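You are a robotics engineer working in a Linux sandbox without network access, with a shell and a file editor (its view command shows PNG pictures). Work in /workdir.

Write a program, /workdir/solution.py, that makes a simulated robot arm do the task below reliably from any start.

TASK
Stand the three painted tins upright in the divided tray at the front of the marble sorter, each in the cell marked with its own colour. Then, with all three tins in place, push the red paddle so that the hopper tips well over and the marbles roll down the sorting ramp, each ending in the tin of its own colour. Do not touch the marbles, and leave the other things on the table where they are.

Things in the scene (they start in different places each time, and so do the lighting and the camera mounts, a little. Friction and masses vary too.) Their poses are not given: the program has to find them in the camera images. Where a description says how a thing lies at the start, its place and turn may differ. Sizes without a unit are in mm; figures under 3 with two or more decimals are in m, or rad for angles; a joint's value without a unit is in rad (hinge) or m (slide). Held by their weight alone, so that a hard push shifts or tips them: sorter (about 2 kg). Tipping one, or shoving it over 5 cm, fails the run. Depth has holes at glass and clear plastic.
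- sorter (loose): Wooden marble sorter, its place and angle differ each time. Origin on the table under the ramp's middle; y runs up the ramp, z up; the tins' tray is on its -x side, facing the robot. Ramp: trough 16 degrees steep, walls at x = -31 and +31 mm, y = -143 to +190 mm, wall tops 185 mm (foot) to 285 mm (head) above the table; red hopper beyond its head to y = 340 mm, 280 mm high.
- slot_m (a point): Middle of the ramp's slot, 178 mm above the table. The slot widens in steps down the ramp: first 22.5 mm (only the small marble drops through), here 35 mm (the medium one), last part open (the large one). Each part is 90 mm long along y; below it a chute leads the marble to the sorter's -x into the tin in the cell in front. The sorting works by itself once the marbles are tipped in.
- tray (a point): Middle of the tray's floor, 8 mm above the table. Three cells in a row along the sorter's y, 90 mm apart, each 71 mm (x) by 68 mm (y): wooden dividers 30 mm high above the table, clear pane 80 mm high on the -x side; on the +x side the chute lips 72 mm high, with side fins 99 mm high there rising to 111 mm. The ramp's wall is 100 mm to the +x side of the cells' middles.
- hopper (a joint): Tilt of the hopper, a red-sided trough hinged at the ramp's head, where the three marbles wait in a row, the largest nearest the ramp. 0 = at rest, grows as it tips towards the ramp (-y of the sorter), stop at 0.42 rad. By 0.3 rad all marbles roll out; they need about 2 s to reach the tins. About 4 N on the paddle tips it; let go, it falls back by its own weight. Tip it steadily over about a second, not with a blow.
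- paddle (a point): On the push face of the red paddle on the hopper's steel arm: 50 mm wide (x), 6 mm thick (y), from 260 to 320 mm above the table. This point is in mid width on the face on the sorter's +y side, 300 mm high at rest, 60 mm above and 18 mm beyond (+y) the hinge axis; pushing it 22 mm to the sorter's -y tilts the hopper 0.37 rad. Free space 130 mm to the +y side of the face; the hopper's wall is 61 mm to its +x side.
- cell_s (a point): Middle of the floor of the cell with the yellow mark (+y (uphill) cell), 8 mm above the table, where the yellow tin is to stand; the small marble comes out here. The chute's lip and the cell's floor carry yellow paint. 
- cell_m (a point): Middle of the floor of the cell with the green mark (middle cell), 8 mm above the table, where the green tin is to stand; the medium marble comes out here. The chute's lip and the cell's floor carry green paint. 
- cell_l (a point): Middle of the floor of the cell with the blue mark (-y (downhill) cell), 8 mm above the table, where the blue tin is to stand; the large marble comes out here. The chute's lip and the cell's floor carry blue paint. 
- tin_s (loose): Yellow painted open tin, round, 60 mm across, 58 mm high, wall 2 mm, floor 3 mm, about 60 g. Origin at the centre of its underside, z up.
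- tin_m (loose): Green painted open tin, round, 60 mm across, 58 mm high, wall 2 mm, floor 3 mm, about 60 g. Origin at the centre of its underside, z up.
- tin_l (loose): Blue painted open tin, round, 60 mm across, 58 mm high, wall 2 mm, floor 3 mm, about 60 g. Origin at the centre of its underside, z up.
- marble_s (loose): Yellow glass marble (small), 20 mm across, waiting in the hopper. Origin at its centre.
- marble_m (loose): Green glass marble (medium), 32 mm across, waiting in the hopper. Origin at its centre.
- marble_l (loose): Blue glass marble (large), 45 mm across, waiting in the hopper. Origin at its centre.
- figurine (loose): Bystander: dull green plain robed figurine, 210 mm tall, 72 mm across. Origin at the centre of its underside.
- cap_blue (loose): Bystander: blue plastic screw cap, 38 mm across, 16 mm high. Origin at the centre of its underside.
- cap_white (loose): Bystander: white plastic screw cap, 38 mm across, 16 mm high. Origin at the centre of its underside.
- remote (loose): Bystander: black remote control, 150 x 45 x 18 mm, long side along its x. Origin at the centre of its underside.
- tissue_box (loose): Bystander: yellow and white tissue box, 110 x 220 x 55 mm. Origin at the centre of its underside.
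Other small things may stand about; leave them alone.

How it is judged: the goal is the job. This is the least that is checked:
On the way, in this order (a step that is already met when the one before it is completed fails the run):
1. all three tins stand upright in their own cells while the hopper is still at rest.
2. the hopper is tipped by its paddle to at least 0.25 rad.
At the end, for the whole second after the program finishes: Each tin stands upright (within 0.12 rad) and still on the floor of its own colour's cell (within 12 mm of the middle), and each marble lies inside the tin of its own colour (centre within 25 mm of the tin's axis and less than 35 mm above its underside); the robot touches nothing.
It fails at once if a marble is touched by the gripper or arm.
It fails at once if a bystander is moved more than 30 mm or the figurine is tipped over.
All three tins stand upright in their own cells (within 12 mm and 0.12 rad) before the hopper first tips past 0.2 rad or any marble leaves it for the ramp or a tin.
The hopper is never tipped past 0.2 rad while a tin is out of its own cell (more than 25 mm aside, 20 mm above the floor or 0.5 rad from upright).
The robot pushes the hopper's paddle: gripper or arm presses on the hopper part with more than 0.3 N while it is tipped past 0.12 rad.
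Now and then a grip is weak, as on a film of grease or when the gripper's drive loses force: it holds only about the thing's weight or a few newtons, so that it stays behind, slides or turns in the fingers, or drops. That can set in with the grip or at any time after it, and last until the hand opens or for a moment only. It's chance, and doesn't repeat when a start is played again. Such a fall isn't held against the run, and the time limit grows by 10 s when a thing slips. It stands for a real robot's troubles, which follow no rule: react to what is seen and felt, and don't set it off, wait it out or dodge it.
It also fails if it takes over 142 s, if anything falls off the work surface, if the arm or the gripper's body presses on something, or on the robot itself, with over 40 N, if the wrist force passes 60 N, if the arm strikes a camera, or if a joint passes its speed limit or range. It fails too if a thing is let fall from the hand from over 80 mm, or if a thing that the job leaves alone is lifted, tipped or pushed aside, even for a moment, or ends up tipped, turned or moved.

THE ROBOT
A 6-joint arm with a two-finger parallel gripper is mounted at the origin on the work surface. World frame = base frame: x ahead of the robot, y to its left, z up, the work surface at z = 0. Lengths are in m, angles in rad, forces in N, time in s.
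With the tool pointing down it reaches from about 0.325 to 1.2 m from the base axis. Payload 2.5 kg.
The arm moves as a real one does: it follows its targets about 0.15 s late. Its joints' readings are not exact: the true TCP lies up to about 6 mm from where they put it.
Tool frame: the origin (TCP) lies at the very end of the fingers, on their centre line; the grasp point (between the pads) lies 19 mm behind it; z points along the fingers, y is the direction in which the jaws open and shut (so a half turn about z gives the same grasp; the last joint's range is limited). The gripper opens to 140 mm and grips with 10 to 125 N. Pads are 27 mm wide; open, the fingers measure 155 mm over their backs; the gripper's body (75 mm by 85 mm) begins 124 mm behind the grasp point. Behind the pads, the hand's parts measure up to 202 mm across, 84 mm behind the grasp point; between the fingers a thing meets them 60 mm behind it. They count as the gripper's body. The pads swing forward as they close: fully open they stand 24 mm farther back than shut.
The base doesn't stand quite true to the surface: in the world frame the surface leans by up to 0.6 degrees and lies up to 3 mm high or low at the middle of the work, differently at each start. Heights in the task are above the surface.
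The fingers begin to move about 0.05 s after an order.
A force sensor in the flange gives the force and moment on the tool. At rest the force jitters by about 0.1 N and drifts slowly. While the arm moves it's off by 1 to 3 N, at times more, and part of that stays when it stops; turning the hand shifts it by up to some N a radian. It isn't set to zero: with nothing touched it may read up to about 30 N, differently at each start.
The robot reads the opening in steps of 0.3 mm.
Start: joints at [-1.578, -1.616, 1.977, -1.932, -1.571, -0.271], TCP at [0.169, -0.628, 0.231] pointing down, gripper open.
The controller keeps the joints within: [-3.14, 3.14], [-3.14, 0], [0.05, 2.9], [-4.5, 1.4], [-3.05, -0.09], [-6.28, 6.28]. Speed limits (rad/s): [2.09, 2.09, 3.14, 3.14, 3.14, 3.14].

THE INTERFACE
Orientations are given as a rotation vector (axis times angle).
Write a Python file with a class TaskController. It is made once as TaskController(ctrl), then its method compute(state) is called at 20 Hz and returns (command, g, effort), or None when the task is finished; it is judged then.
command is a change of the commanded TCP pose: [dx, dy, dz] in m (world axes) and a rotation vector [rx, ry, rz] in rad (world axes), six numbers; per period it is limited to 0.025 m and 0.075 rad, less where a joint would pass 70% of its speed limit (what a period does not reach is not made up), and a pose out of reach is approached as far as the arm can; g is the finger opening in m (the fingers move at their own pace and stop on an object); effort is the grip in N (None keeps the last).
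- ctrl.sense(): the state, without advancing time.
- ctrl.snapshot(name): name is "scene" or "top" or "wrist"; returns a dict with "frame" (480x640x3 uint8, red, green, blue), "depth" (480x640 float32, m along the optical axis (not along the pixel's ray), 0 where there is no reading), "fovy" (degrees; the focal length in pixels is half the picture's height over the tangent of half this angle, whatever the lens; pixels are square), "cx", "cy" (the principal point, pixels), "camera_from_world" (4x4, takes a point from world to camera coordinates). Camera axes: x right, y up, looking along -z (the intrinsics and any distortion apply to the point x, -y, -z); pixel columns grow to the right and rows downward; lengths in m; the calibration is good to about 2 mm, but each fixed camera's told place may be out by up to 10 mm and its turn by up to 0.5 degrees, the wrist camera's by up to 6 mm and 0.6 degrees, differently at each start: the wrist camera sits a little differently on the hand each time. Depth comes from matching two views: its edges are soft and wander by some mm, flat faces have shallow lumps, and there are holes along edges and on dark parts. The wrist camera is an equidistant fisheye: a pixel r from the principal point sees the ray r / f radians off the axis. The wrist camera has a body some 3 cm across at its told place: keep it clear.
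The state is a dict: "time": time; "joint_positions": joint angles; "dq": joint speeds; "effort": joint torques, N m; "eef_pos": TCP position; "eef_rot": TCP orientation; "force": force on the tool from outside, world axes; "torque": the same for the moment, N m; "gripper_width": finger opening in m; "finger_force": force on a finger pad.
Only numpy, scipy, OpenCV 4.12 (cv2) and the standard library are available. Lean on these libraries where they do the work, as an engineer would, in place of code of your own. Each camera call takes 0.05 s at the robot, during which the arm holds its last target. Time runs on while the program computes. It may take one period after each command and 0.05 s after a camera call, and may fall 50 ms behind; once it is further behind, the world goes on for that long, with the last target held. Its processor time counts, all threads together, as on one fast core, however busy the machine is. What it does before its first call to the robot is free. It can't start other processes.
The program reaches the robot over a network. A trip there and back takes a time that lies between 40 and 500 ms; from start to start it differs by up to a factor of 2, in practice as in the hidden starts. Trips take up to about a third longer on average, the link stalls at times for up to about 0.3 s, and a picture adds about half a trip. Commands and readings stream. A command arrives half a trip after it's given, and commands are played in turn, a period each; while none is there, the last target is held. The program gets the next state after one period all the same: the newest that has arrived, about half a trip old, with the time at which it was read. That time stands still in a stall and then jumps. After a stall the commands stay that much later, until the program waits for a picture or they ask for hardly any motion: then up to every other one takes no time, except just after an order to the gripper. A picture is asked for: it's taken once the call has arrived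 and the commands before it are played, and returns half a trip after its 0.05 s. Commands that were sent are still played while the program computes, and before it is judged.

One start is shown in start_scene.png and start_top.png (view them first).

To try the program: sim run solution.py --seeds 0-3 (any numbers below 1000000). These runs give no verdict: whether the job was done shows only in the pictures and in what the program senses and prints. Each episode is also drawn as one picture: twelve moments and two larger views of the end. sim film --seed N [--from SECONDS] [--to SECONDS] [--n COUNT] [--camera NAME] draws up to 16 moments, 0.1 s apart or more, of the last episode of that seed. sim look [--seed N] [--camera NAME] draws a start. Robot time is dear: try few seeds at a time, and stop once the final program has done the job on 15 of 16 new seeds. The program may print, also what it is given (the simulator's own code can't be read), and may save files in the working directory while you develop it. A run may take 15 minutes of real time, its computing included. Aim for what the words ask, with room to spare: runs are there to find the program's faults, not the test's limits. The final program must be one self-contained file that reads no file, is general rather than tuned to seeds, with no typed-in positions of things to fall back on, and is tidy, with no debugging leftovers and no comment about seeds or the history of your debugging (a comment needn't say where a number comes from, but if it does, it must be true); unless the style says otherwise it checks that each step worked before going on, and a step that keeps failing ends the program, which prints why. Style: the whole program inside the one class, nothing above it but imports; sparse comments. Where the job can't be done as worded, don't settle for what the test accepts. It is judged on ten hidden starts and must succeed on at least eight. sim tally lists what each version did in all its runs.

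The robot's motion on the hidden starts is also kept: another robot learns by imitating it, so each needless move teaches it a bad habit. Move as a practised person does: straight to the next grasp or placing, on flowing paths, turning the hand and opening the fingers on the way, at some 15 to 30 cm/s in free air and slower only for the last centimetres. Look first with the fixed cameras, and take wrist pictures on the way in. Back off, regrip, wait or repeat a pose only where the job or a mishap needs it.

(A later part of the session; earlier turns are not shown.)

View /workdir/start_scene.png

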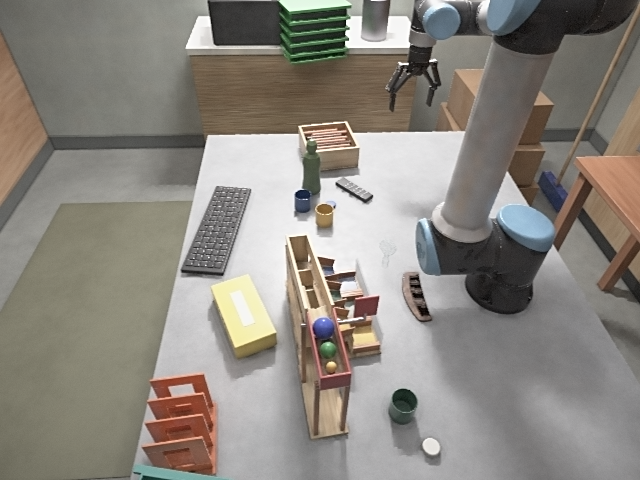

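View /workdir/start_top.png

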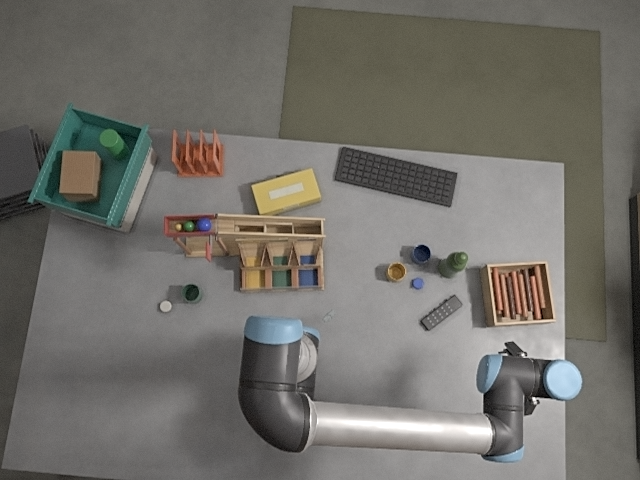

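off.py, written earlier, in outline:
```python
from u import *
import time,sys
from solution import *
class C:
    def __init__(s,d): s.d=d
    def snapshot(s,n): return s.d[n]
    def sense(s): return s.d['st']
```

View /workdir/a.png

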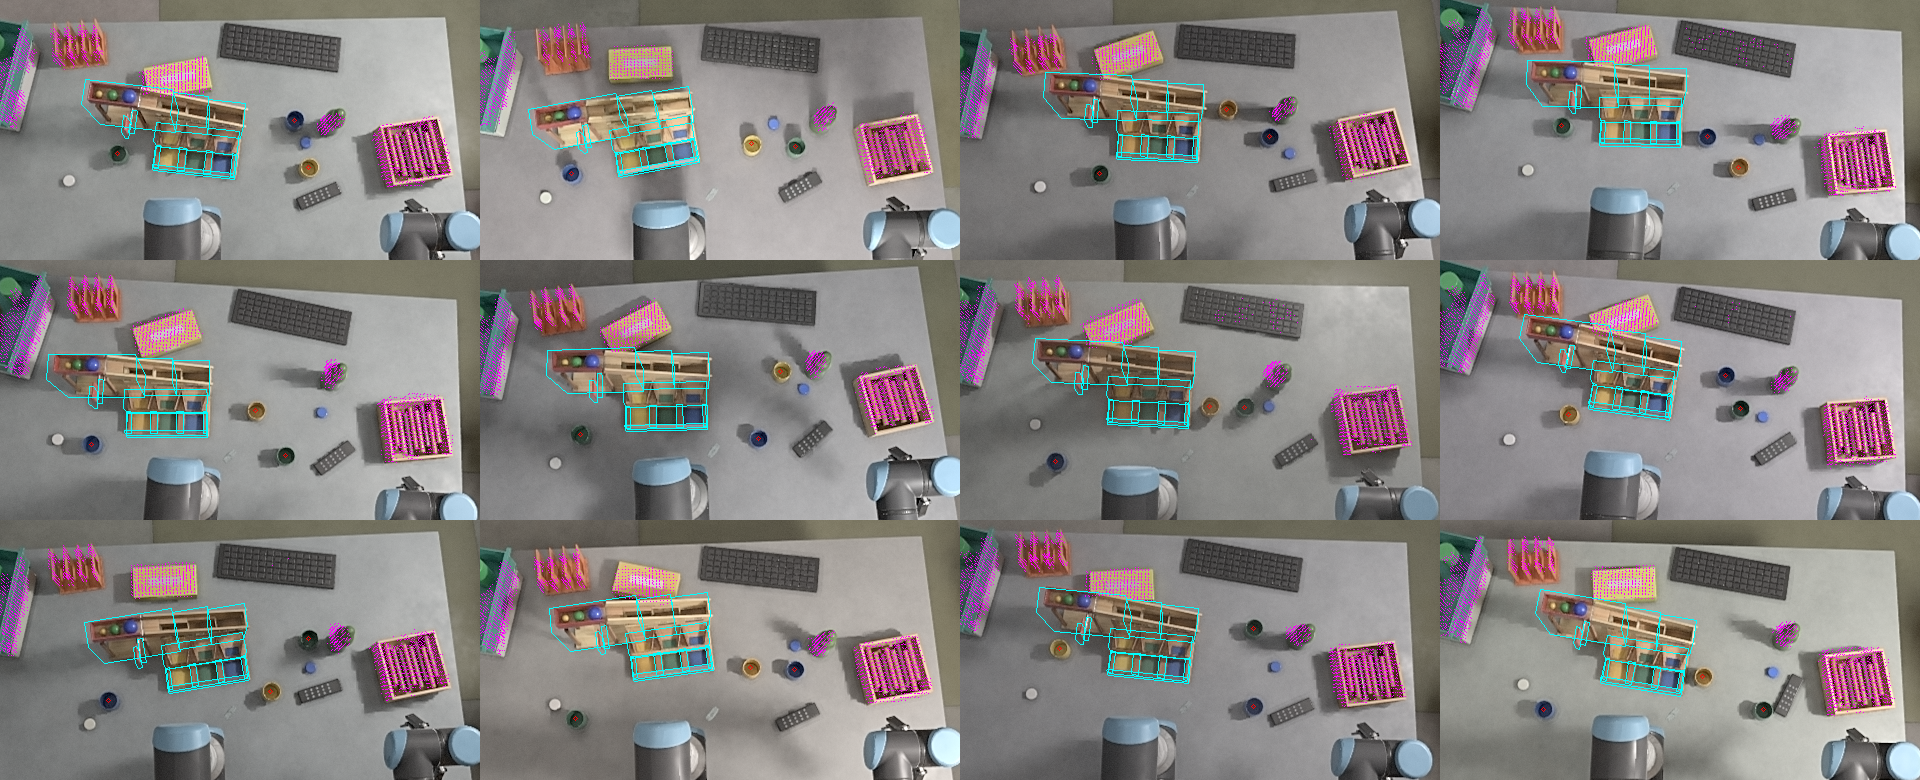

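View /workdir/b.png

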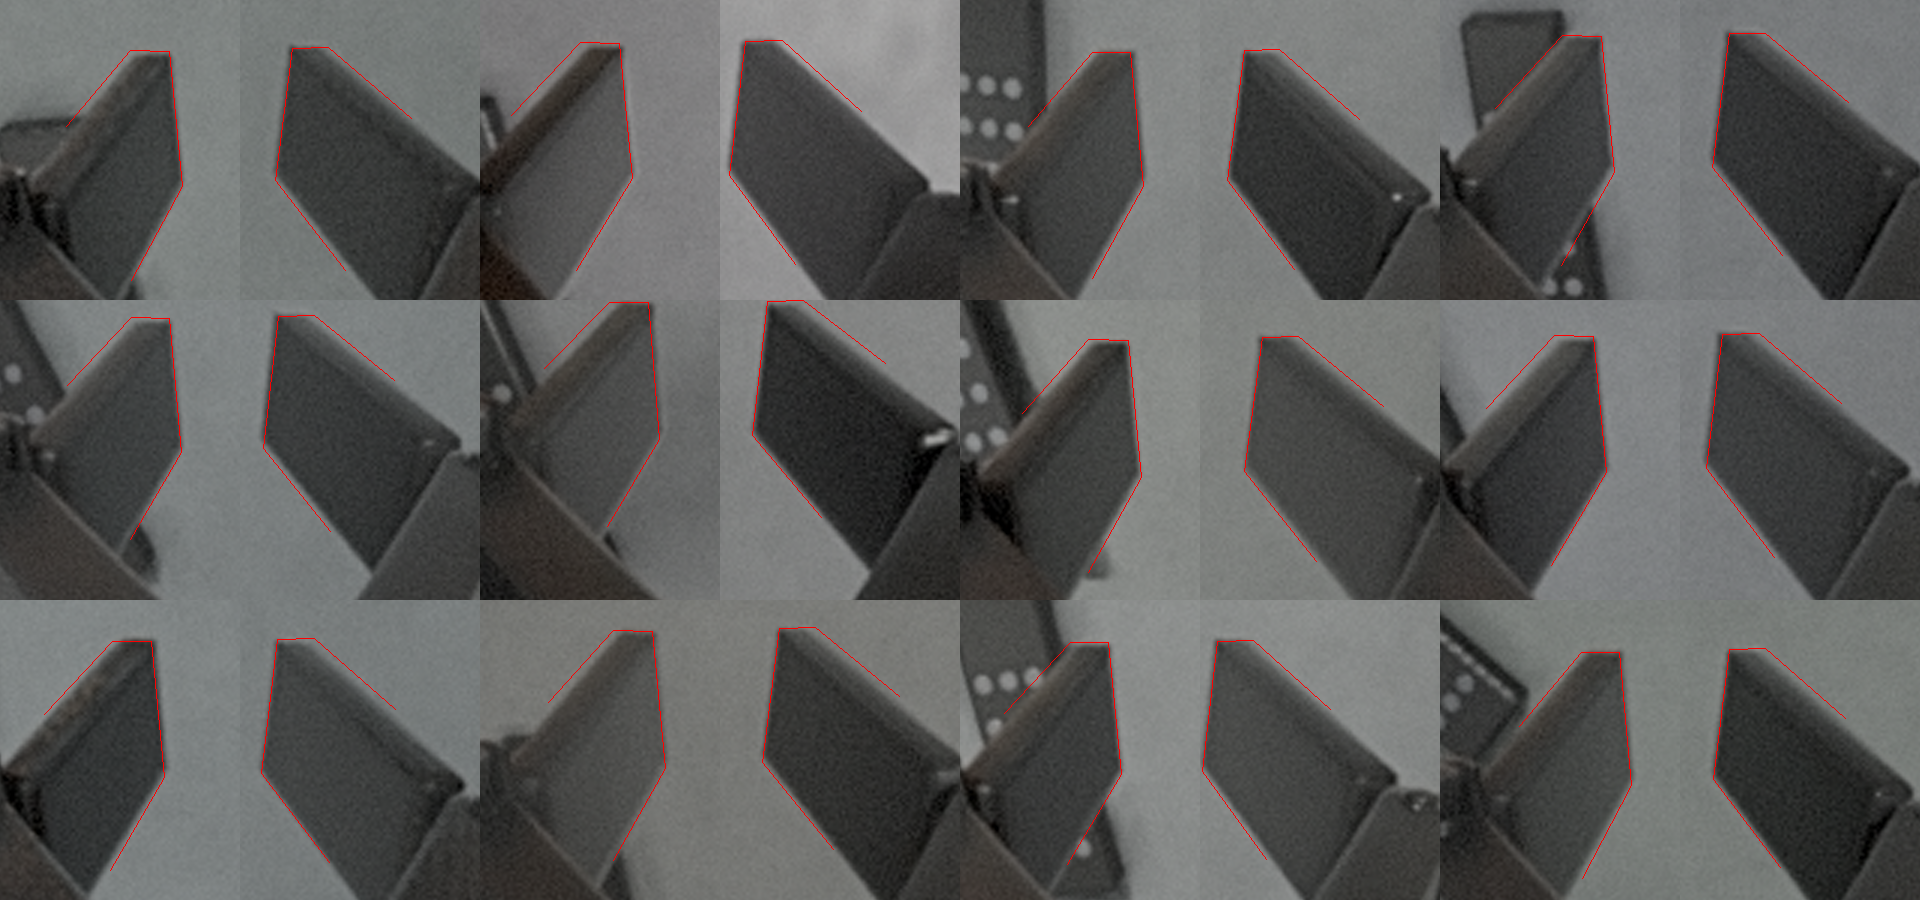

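```bash
cd /workdir; cat > t4.py <<'E'
from off import *
np.set_printoptions(precision=4,suppress=True,linewidth=200)
for i in range(12):
    c,d=make(i);v=c.look('wrist');L=c.apply(np.linalg.inv(v.hand),v.points[v.solid&(v.depth<.26)])*1000
    o=[]
    for s in(-1,1):
        m=(abs(L[:,1]-s*70)<5)&(abs(L[:,0])<7)&(L[:,2]>-60)&(L[:,2]<-32);o+=[np.median(L[m,1])]
    print(i,np.round(o,1),c.mount_error*1000,v.table@np.r_[.25,-.6,1]*1000)
c,d=make(0)
for n in('tin','tinlow','held','tray','high','pad1','pad2'):
  for s in pickle.load(open(f'data/w_{n}.pkl','rb')):
    d['wrist']=s;d['st']=s['st'];t=time.process_time();v=c.look('wrist');print(n,'look %.3f'%(time.process_time()-t),end=' ');t=time.process_time()
    if n[:3]=='tin':
        k=c.find_tin(v,'yellow',c.tins['yellow']);print(k,end='')
    if n=='held':
        print(c.measure_hold(v,'yellow',c.tin([0,0,0],[0,0,-1])),end='')
    if n in('held','tray','high','pad1','pad2'):
        c.measure_tray(v);print(c.tray[:3,3],c.tray_yaw()+np.pi,end='')
    if n[:3]=='pad': print(c.measure_paddle(v),c.find_tin(v,'green',c.tins['green']),end='')
    if n=='high':
        L=c.apply(np.linalg.inv(v.hand),v.points[v.solid&(v.depth<.26)])*1000
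    print(' t%.3f'%(time.process_time()-t))
E
OMP_NUM_THREADS=1 python3 t4.py
```

```text
0 [-69.4  70.1] [ 3.6 -1.2  5.1] -3.9608387381169368
1 [-69.6  70.3] [2.1 4.5 5.1] -2.1757351607366493
2 [-69.2  69.7] [ 4.8 -0.6  2.4] -5.992047883144101
3 [-69.9  70.5] [0.6 0.  5.4] -11.28168068156668
4 [-70.   70.3] [-0.9  0.  -0.6] -0.9707697739854242
5 [-69.3  70.8] [-4.5 -0.6  1.5] -11.125955832012478
6 [-70.2  70. ] [ 0.6 -1.8  7.5] -0.8712250043925486
7 [-69.9  69.9] [0.6 1.5 5.7] -8.511542952454077
8 [-69.9  70. ] [1.8 2.1 5.1] -3.302948886223876
9 [-69.4  70. ] [-0.3 -2.1  5.1] -0.7905446572803941
10 [-69.5  69.3] [3.6 4.2 0.3] -0.45340172949499824
11 [-69.7  69.4] [ 5.1 -2.1  1.5] -5.260441508014765
tin look 0.009 namespace(centre=array([ 0.3983, -0.3741,  0.0257]), axis=array([0., 0., 1.]), score=np.float64(0.9734982332155477)) t0.010
tin look 0.009 namespace(centre=array([ 0.3983, -0.3739,  0.0256]), axis=array([0., 0., 1.]), score=np.float64(0.9735449735449735)) t0.010
tinlow look 0.009 namespace(centre=array([ 0.3989, -0.3733,  0.0256]), axis=array([0., 0., 1.]), score=np.float64(0.9920792079207921)) t0.011
tinlow look 0.008 namespace(centre=array([ 0.3992, -0.3734,  0.0257]), axis=array([0., 0., 1.]), score=np.float64(0.9963702359346642)) t0.011
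held look 0.006 namespace(centre=array([ 0.0115, -0.0003,  0.0066]), axis=array([-0.0133,  0.0046, -0.9999]))[ 0.4323  0.0006 -0.0004] -0.15477986723363513 t0.024
held look 0.006 namespace(centre=array([ 0.0118, -0.0003,  0.0068]), axis=array([-0.0189,  0.0042, -0.9998]))[ 0.4321  0.0009 -0.0003] -0.15039075504672805 t0.026
tray look 0.008 [ 0.4319  0.0015 -0.0015] -0.14407562522049622 t0.018
tray look 0.008 [ 0.432   0.0016 -0.0014] -0.14381014880548015 t0.018
high look 0.007 [ 0.4312 -0.0001 -0.0014] -0.15103776727356744 t0.016
high look 0.008 [ 0.4317 -0.0005 -0.0013] -0.14749839332452375 t0.016
pad1 look 0.008 [ 0.4317 -0.0005 -0.0013] -0.14749839332452375[0.0458 0.203  0.3   ] namespace(centre=array([0.4568, 0.2562, 0.0294]), axis=array([0., 0., 1.]), score=np.float64(0.8538205980066446)) t0.015
pad1 look 0.008 [ 0.4317 -0.0005 -0.0013] -0.14749839332452375[0.0461 0.2031 0.3   ] namespace(centre=array([0.4568, 0.2552, 0.0294]), axis=array([0., 0., 1.]), score=np.float64(0.8657718120805369)) t0.016
pad2 look 0.010 [ 0.4317 -0.0005 -0.0013] -0.14749839332452375[0.0458 0.2038 0.3   ] namespace(centre=array([0.4572, 0.2564, 0.0295]), axis=array([0., 0., 1.]), score=np.float64(0.8745583038869258)) t0.014
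pad2 look 0.006 [ 0.4317 -0.0005 -0.0013] -0.14749839332452375[0.0454 0.2044 0.3   ] namespace(centre=array([0.4568, 0.2571, 0.0294]), axis=array([0., 0., 1.]), score=np.float64(0.91651865008881)) t0.014
```

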